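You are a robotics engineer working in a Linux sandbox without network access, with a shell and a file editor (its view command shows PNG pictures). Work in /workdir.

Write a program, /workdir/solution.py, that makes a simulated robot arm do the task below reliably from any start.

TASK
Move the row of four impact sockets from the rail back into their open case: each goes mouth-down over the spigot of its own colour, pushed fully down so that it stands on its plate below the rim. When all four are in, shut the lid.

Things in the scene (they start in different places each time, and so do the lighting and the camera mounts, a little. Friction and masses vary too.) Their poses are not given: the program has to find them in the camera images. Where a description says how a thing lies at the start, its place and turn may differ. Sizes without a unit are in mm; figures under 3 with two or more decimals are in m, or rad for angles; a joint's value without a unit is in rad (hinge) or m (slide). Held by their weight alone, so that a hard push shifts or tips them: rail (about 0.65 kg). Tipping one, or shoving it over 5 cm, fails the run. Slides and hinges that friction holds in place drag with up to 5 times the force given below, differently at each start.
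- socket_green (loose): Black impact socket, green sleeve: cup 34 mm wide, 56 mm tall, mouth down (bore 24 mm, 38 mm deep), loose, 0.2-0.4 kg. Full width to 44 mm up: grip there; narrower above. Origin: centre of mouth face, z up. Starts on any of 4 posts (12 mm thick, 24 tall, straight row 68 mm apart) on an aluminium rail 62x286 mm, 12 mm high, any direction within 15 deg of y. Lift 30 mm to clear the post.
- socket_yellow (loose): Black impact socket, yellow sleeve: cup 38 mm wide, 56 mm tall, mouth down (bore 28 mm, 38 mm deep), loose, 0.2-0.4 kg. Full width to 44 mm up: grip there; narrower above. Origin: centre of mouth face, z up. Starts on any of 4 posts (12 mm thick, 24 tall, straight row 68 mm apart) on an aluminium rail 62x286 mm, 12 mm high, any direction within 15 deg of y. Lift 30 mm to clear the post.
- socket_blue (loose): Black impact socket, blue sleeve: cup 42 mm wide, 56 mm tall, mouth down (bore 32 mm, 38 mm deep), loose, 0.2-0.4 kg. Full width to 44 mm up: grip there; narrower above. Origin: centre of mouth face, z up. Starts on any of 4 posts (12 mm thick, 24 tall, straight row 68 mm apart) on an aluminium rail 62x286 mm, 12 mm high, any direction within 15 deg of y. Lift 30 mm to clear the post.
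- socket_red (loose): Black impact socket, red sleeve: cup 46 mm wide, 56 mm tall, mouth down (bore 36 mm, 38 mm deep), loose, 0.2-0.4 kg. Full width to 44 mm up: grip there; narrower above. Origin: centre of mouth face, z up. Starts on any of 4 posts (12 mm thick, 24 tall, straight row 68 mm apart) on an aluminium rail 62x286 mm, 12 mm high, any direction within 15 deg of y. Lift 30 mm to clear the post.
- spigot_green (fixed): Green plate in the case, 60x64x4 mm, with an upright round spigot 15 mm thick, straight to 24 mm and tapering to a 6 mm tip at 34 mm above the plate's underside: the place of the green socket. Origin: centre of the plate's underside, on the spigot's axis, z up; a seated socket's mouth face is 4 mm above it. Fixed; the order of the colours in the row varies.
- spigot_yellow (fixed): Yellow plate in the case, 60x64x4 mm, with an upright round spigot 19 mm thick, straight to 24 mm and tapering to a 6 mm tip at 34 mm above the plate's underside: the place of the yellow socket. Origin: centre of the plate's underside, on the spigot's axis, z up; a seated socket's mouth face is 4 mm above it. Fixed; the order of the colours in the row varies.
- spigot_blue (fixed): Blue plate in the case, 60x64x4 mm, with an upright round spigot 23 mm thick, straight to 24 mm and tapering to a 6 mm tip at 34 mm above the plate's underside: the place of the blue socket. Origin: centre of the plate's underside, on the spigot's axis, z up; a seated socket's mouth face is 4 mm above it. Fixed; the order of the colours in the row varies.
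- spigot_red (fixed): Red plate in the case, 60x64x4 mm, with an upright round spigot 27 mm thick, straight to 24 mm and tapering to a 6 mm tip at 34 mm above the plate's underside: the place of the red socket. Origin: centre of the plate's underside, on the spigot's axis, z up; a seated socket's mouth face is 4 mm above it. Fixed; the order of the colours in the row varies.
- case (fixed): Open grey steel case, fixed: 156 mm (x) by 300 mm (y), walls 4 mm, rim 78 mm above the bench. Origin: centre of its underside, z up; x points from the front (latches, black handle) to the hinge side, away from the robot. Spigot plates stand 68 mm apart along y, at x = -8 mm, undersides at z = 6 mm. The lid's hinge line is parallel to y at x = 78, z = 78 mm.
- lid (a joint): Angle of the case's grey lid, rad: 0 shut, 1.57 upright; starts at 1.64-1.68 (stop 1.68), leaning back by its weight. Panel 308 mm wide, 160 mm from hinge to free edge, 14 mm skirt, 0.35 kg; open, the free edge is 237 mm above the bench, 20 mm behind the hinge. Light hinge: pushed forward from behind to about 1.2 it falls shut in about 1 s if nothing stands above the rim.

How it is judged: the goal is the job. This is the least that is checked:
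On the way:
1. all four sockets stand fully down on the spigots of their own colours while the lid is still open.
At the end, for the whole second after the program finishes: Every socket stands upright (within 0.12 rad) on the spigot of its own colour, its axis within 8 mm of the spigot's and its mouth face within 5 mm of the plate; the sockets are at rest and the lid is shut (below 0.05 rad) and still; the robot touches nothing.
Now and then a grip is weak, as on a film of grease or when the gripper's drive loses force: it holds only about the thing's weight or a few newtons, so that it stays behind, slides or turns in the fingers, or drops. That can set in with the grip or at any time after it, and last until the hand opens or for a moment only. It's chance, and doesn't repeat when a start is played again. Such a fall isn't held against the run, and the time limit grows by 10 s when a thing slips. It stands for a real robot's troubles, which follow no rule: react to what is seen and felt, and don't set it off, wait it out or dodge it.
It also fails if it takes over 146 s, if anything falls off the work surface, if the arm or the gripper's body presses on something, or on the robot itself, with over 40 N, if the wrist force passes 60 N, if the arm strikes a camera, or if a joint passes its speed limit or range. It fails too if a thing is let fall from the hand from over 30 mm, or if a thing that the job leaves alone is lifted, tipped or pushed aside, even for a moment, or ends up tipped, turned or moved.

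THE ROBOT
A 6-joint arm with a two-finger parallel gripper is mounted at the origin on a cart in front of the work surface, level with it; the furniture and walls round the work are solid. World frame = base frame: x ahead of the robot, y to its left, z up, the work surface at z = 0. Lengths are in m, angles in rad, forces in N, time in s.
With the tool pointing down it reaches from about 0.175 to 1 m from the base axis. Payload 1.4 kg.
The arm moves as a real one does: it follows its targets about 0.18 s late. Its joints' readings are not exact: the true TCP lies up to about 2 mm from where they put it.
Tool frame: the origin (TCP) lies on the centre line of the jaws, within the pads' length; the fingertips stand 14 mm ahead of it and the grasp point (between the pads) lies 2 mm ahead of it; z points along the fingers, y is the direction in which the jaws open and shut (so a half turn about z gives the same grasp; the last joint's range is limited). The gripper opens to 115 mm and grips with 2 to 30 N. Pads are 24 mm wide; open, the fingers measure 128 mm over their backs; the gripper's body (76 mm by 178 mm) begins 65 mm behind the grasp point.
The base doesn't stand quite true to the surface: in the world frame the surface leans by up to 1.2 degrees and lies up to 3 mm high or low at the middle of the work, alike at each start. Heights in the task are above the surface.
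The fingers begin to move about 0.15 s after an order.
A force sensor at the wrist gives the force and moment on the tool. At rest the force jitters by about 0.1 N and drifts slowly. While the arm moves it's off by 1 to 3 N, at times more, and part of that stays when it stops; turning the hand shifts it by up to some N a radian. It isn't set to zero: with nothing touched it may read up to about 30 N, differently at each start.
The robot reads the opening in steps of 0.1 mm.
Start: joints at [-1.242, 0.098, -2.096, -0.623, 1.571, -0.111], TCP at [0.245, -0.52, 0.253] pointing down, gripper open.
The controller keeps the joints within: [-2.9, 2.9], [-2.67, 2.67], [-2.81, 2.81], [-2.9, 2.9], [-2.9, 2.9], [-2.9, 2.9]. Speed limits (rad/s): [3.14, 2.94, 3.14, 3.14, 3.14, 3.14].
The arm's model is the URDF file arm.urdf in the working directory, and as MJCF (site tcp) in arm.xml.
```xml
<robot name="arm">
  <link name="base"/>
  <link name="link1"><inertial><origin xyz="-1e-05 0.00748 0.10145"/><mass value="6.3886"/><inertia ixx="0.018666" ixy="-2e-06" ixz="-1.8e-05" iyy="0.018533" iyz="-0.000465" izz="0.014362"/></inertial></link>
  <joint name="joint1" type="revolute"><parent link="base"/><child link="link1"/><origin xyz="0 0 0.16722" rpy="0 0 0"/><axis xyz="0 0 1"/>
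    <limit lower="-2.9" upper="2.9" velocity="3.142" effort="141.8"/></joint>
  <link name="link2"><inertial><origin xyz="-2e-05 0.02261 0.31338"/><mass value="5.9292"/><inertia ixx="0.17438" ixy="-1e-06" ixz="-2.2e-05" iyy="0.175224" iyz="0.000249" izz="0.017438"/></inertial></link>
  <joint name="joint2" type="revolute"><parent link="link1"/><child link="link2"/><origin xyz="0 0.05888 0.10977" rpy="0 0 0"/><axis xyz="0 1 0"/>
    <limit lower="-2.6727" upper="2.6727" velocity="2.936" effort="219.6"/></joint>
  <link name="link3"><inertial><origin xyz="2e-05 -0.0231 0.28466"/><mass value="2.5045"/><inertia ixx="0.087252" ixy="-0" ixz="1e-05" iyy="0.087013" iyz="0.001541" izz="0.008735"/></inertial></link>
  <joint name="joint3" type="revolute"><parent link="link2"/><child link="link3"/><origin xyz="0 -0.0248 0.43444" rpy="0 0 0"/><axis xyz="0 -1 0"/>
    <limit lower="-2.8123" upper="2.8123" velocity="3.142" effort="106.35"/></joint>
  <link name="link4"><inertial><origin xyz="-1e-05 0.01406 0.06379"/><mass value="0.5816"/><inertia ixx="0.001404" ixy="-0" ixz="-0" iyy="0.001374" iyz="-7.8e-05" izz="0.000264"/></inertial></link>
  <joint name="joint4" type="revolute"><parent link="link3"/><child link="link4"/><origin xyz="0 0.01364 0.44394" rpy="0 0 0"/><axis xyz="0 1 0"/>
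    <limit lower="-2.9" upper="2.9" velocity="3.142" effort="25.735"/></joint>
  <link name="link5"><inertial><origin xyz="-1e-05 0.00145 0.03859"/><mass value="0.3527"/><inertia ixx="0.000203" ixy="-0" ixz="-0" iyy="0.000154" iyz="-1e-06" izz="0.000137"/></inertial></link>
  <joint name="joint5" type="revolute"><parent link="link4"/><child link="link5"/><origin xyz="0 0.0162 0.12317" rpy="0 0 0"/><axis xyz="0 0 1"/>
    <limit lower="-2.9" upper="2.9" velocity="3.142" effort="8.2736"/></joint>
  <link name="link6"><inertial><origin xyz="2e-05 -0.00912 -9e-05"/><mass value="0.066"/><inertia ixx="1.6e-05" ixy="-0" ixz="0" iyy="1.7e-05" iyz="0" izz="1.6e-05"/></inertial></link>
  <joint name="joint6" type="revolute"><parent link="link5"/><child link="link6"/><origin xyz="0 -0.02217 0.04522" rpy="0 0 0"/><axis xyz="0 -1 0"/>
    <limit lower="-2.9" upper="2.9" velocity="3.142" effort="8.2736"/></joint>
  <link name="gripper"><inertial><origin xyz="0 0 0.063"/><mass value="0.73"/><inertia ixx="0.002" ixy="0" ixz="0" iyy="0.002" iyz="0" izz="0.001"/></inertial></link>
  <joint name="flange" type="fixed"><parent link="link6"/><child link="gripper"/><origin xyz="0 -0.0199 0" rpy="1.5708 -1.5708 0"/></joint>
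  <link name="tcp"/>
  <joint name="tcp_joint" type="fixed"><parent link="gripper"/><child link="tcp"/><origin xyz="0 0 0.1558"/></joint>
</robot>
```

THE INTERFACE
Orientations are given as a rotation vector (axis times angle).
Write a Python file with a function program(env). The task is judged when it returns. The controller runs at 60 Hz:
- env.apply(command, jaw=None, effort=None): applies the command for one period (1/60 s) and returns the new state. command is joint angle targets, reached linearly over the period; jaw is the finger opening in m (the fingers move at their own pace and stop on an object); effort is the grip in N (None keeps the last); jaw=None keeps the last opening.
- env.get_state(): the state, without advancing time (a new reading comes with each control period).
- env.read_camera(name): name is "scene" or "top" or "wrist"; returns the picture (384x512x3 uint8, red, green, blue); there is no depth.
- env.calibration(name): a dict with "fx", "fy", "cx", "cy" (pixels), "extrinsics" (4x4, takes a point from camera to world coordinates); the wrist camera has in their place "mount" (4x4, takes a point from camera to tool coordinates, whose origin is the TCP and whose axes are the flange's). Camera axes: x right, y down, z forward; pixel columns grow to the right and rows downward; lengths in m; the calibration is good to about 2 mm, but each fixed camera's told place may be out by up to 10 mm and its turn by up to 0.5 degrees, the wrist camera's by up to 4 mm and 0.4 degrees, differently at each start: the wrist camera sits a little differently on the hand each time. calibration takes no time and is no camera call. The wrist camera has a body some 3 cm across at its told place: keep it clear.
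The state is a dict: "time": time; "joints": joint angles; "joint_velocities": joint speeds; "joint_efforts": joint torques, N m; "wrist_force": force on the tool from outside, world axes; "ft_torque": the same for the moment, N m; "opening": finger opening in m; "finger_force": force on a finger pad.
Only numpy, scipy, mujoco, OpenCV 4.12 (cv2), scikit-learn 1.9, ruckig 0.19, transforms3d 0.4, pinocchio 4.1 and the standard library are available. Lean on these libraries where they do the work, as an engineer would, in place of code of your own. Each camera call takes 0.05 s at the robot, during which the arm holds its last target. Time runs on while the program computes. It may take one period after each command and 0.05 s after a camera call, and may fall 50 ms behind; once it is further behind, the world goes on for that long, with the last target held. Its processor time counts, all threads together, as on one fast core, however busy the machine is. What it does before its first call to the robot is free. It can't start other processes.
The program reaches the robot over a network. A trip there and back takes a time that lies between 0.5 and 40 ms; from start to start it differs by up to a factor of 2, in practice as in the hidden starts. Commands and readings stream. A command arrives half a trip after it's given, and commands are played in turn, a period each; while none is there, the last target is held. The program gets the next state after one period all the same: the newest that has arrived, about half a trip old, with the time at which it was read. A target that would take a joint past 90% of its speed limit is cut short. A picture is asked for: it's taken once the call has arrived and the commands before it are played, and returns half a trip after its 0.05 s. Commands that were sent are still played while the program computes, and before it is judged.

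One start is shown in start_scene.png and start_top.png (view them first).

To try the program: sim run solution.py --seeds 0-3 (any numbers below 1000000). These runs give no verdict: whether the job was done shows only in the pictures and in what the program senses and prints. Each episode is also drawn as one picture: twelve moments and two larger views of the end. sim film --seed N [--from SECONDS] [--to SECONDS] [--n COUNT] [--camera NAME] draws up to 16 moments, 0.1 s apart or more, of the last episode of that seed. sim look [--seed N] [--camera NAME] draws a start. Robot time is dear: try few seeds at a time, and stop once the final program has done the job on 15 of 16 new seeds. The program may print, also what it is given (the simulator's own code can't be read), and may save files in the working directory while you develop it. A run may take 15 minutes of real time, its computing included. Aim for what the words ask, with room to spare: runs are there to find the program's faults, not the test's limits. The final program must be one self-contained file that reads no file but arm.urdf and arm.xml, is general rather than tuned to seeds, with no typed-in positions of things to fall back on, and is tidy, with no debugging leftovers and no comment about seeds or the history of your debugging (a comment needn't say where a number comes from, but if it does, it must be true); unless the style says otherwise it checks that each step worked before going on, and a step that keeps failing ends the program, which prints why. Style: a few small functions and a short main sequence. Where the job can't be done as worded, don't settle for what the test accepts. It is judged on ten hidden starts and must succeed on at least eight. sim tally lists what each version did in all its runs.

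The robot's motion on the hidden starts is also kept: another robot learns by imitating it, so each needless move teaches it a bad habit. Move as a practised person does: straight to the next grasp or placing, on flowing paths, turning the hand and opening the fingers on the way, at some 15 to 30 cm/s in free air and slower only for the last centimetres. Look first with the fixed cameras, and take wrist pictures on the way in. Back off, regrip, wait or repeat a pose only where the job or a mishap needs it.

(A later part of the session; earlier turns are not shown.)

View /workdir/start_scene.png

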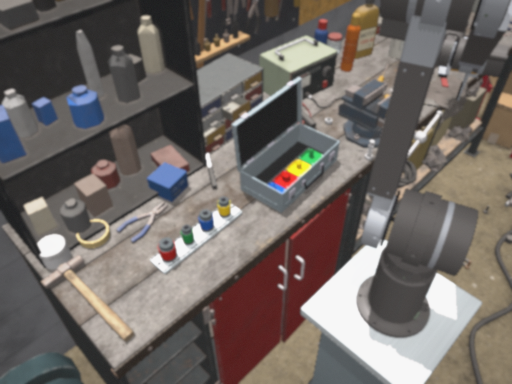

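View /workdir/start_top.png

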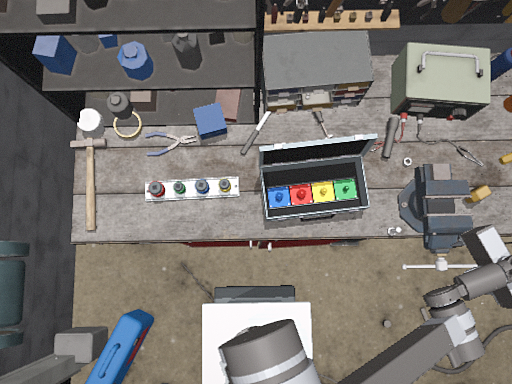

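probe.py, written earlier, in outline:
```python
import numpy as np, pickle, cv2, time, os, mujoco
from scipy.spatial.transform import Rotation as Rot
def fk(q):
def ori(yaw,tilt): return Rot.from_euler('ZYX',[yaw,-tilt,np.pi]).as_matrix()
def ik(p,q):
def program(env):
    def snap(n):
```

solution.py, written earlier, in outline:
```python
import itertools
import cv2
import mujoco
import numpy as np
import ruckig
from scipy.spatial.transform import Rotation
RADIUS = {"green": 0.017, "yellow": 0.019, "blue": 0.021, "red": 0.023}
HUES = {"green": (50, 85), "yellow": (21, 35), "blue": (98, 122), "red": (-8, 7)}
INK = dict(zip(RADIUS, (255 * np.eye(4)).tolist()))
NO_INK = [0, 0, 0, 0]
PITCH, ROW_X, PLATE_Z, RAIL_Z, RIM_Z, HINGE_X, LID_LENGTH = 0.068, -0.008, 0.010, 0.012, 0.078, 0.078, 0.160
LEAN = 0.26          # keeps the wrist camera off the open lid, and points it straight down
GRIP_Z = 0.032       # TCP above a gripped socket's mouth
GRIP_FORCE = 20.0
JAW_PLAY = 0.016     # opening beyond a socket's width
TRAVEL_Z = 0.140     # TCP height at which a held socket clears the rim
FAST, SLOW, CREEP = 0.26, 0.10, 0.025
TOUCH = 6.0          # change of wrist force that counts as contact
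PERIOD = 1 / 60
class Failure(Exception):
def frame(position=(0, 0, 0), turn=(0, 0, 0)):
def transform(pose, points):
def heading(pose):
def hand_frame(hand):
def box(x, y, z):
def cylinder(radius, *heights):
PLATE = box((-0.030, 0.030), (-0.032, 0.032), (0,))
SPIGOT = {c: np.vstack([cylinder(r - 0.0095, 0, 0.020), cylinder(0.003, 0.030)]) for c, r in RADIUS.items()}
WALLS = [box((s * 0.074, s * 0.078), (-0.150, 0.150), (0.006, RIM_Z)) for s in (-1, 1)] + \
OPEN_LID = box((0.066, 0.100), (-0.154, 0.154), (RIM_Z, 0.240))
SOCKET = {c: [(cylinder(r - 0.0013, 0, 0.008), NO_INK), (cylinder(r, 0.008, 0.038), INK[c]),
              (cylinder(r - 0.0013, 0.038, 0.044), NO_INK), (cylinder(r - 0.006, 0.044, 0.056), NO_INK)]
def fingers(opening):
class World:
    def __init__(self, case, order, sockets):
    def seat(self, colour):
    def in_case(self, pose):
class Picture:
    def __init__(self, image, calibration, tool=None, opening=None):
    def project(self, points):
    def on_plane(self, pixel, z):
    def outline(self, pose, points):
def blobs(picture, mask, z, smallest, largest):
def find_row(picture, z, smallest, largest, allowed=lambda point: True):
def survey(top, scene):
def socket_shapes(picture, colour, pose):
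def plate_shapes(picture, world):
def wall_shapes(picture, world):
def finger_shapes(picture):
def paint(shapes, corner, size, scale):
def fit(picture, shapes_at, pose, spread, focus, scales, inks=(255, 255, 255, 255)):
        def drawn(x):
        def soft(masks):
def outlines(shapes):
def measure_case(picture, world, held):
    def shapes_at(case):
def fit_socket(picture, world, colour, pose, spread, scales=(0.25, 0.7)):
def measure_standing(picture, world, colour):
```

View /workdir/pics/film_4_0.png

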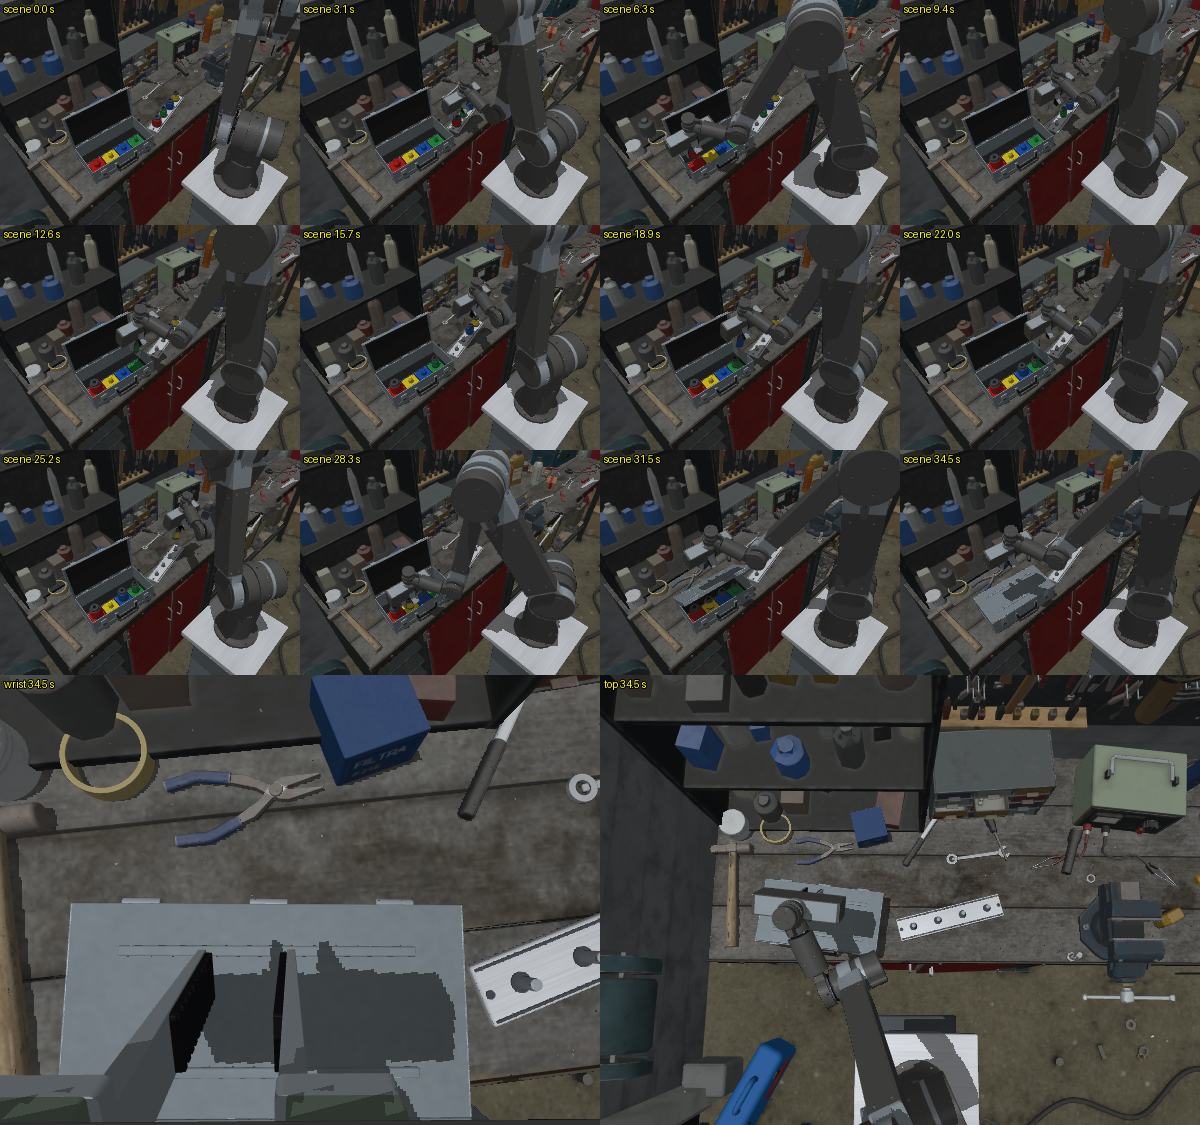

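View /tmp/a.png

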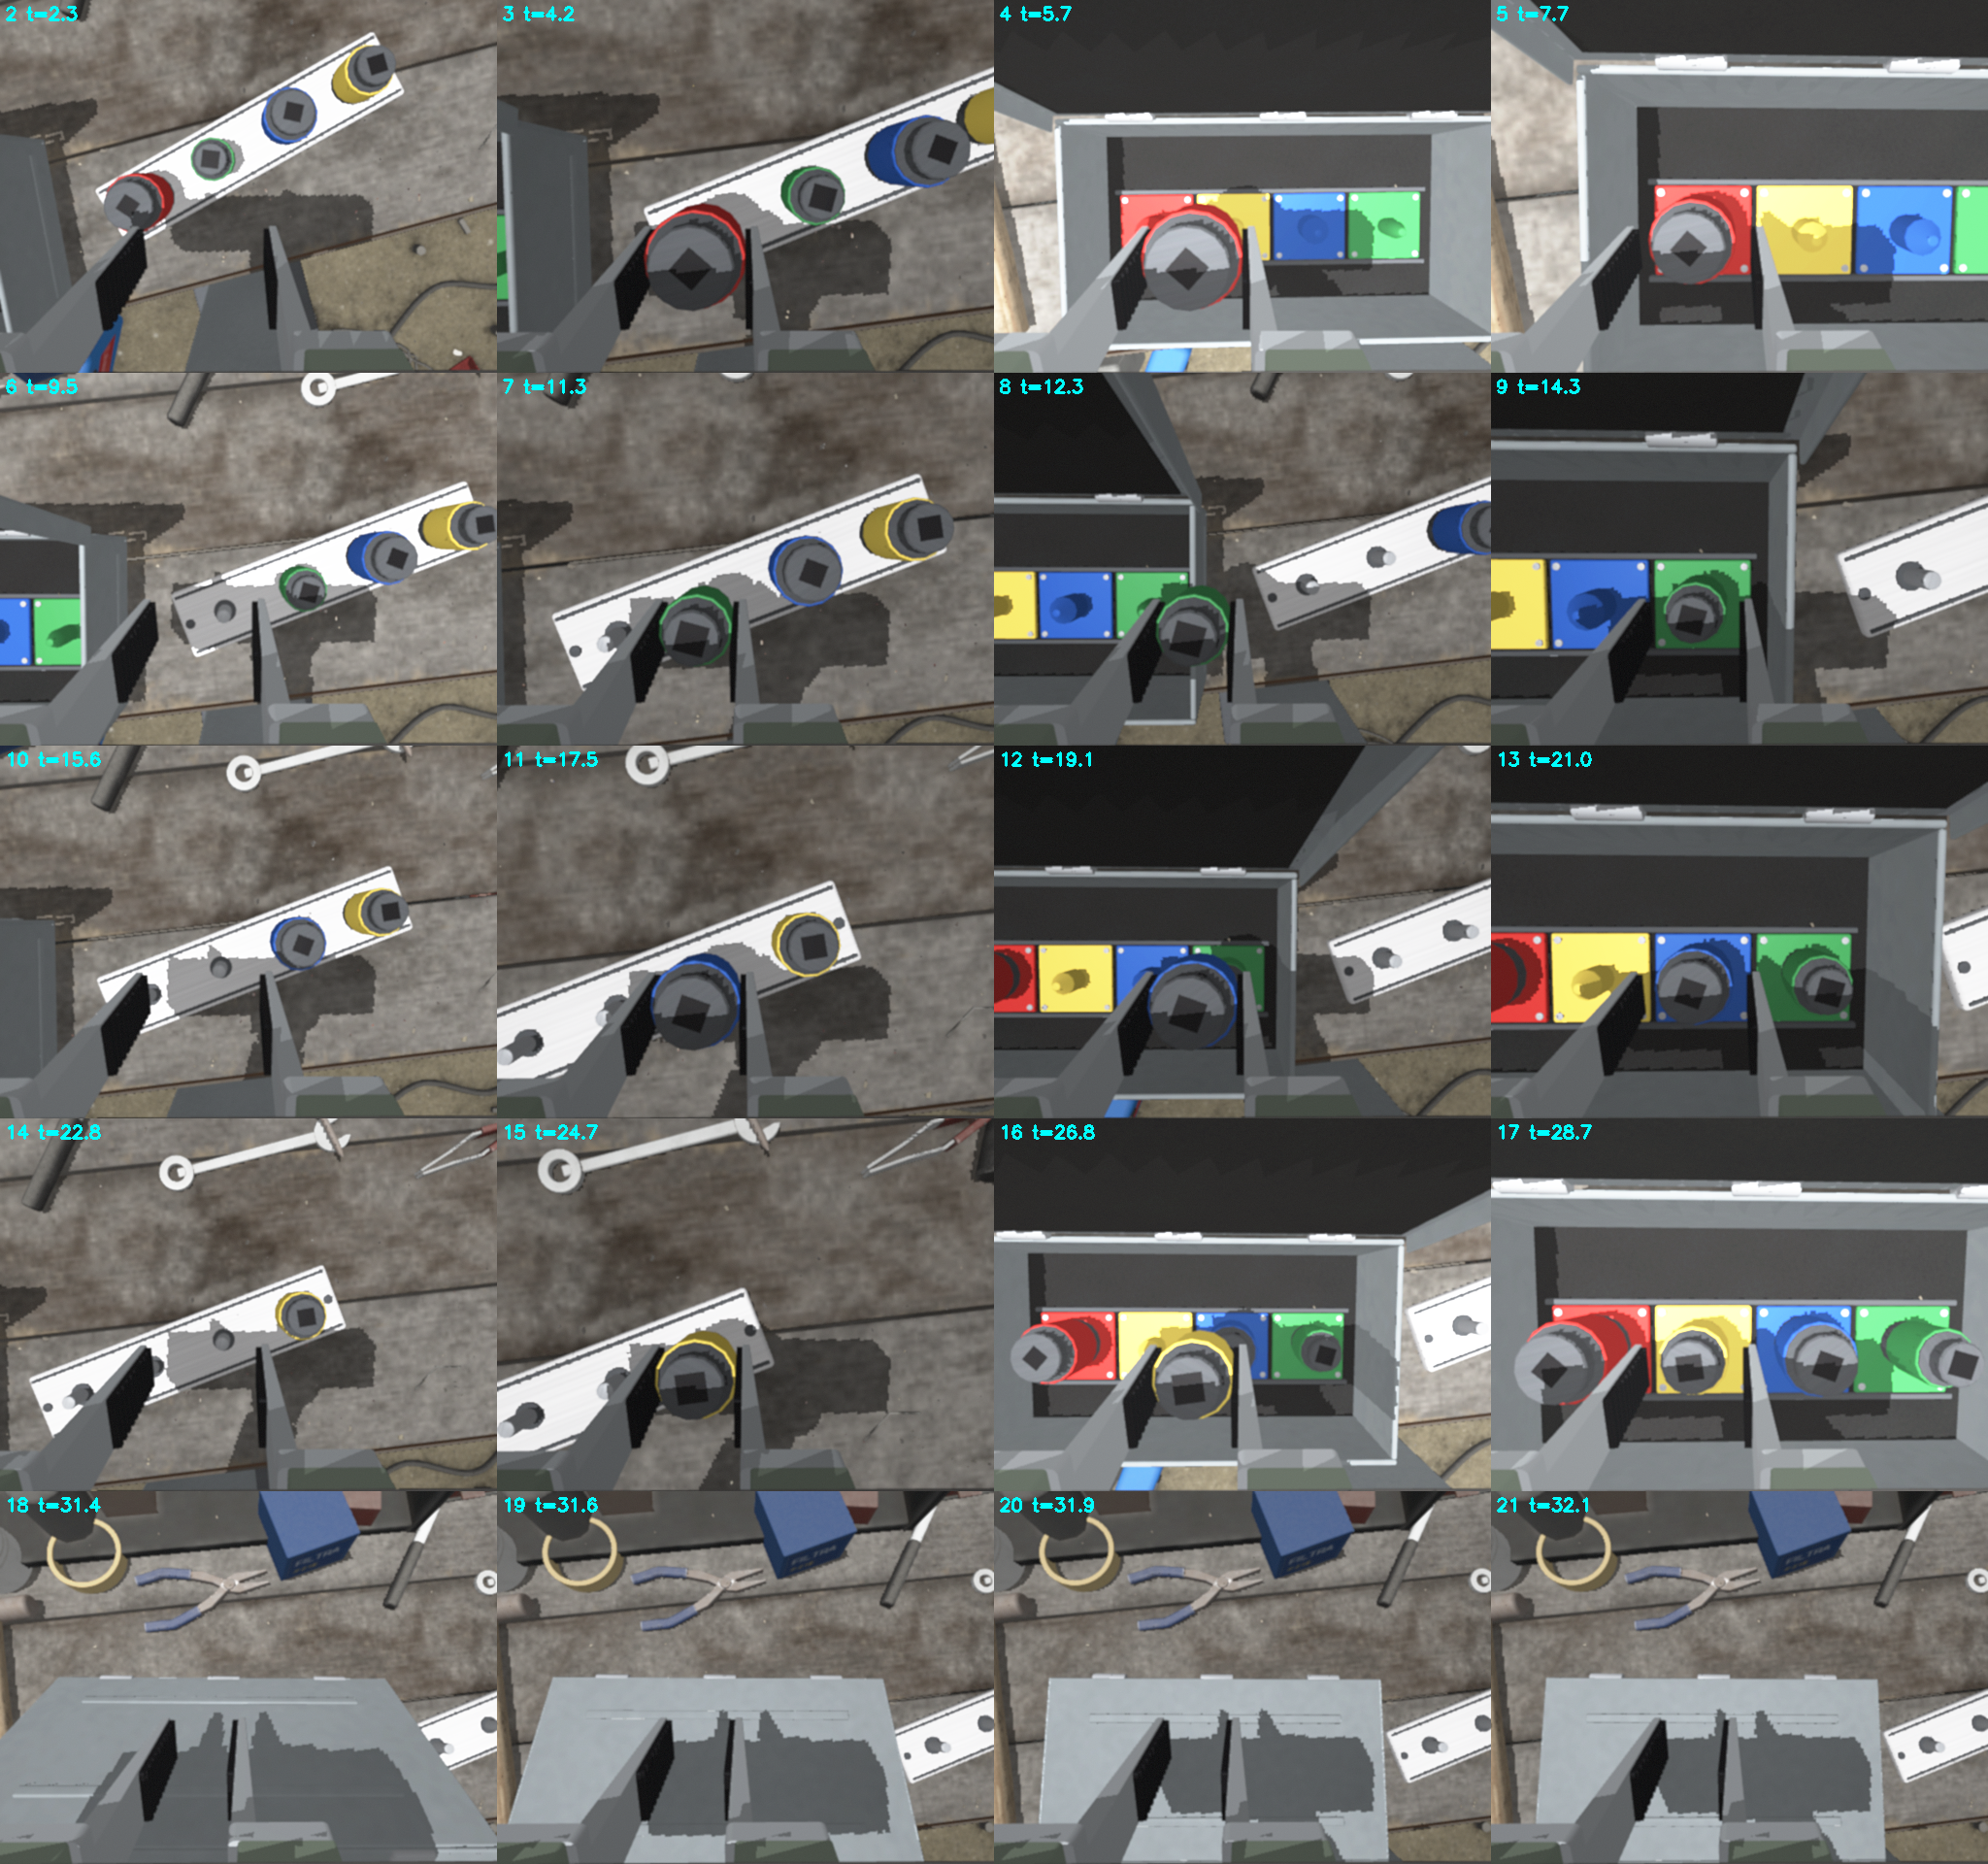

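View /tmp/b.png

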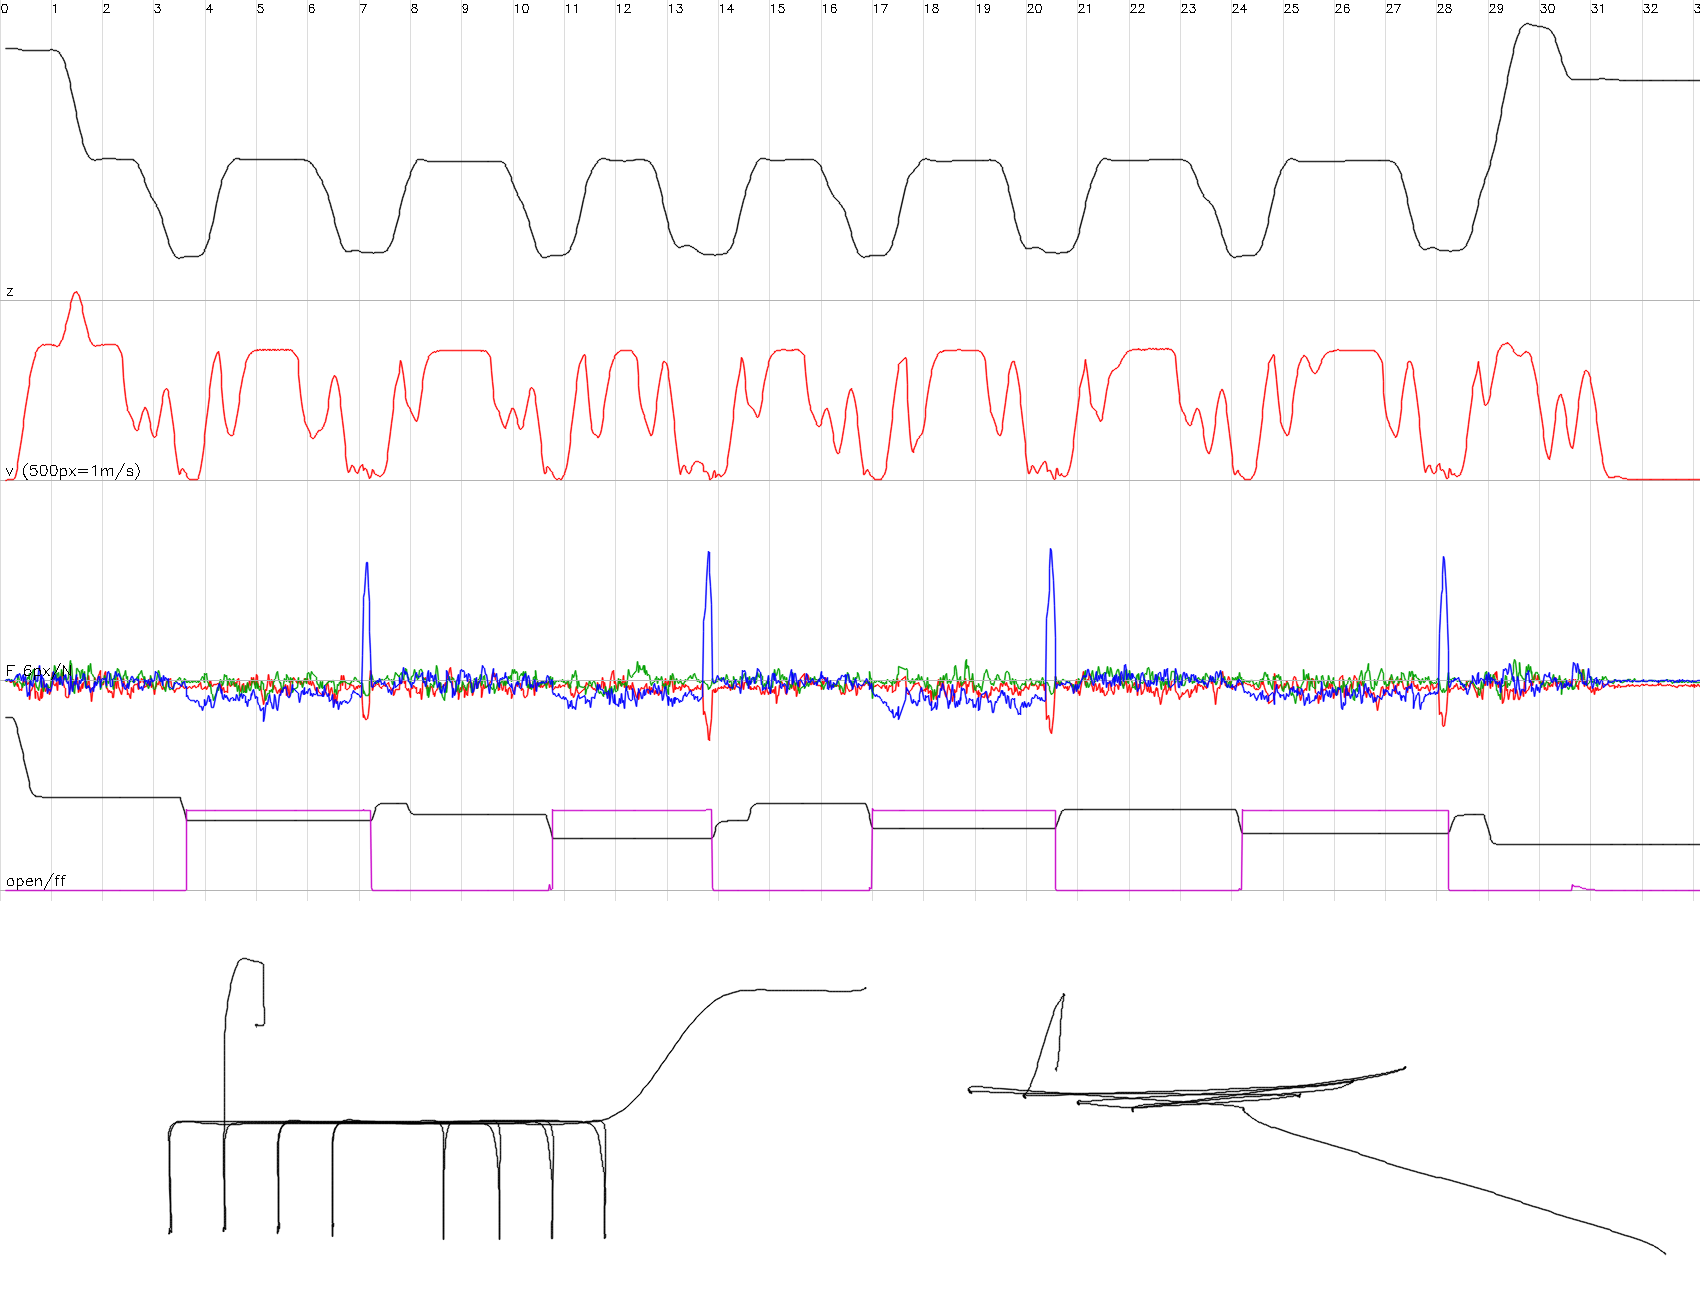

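```bash
cd /workdir; cat > t5.py <<'E'
from solution import *
import solution as S
import pickle,time
from probe import fk
np.set_printoptions(precision=4,suppress=True,linewidth=200)
pics,log=pickle.load(open('data/run_96386.pkl','rb'))
P=[Picture(p['im'],p['c'],*( (fk(p['a']['joints']),p['a']['opening']) if p['n']=='wrist' else ())) for p in pics]
print(pics[17]['im'][200,175:190],pics[16]['im'][215,140])
w=survey(P[0],P[1]); w.case=frame((0.4439,0.2459,0.0006),(0,0,-.1093))
g=np.linalg.inv(hand_frame([0,0,GRIP_Z,0,LEAN]))
out=[]
for i,c in ((3,'red'),(7,'green'),(11,'blue'),(15,'yellow')):
    p=P[i];q=p.tool@measure_held(p,w,c,g)
    x0,y0=130,190
    im=cv2.resize(p.image[y0:y0+140,x0:x0+140,::-1],None,fx=3.5,fy=3.5,interpolation=cv2.INTER_CUBIC)
    im=np.uint8(255*(im/255)**.7);raw=im.copy()
    m=cv2.cvtColor(cv2.resize(p.masks[y0:y0+140,x0:x0+140,list(RADIUS).index(c)],None,fx=3.5,fy=3.5,interpolation=0),cv2.COLOR_GRAY2BGR)
    for o,_ in socket_shapes(p,c,q)+finger_shapes(p):
        for a in (im,m): cv2.polylines(a,[np.int32((o-(x0,y0)+.5)*3.5)],True,(255,0,255),1)
    out.append(np.vstack([raw,im,m]))
cv2.imwrite('/tmp/a.png',np.hstack(out))
E
python t5.py
```

View /tmp/a.png

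```text
[[255 255 255]
 [255 255 255]
 [255 255 255]
 [255 255 255]
 [255 255 255]
 [255 255 220]
 [255 255 201]
 [255 255 211]
 [255 255 213]
 [255 255 213]
 [255 255 212]
 [255 255 213]
 [255 255 212]
 [255 255 211]
 [255 255 212]] [255 255 186]
held red [ 0.0004 -0.0023 -0.003 ] [-0.0063  0.0007  1.    ] 0.25091028
held green [ 0.0003 -0.0018 -0.0078] [-0.0161  0.0002  0.9999] 0.2674676
held blue [-0.0004 -0.0021 -0.006 ] [-0.0087 -0.0015  1.    ] 0.25967893
held yellow [-0.0008 -0.0022 -0.0054] [-0.0262  0.0002  0.9997] 0.26410565
```

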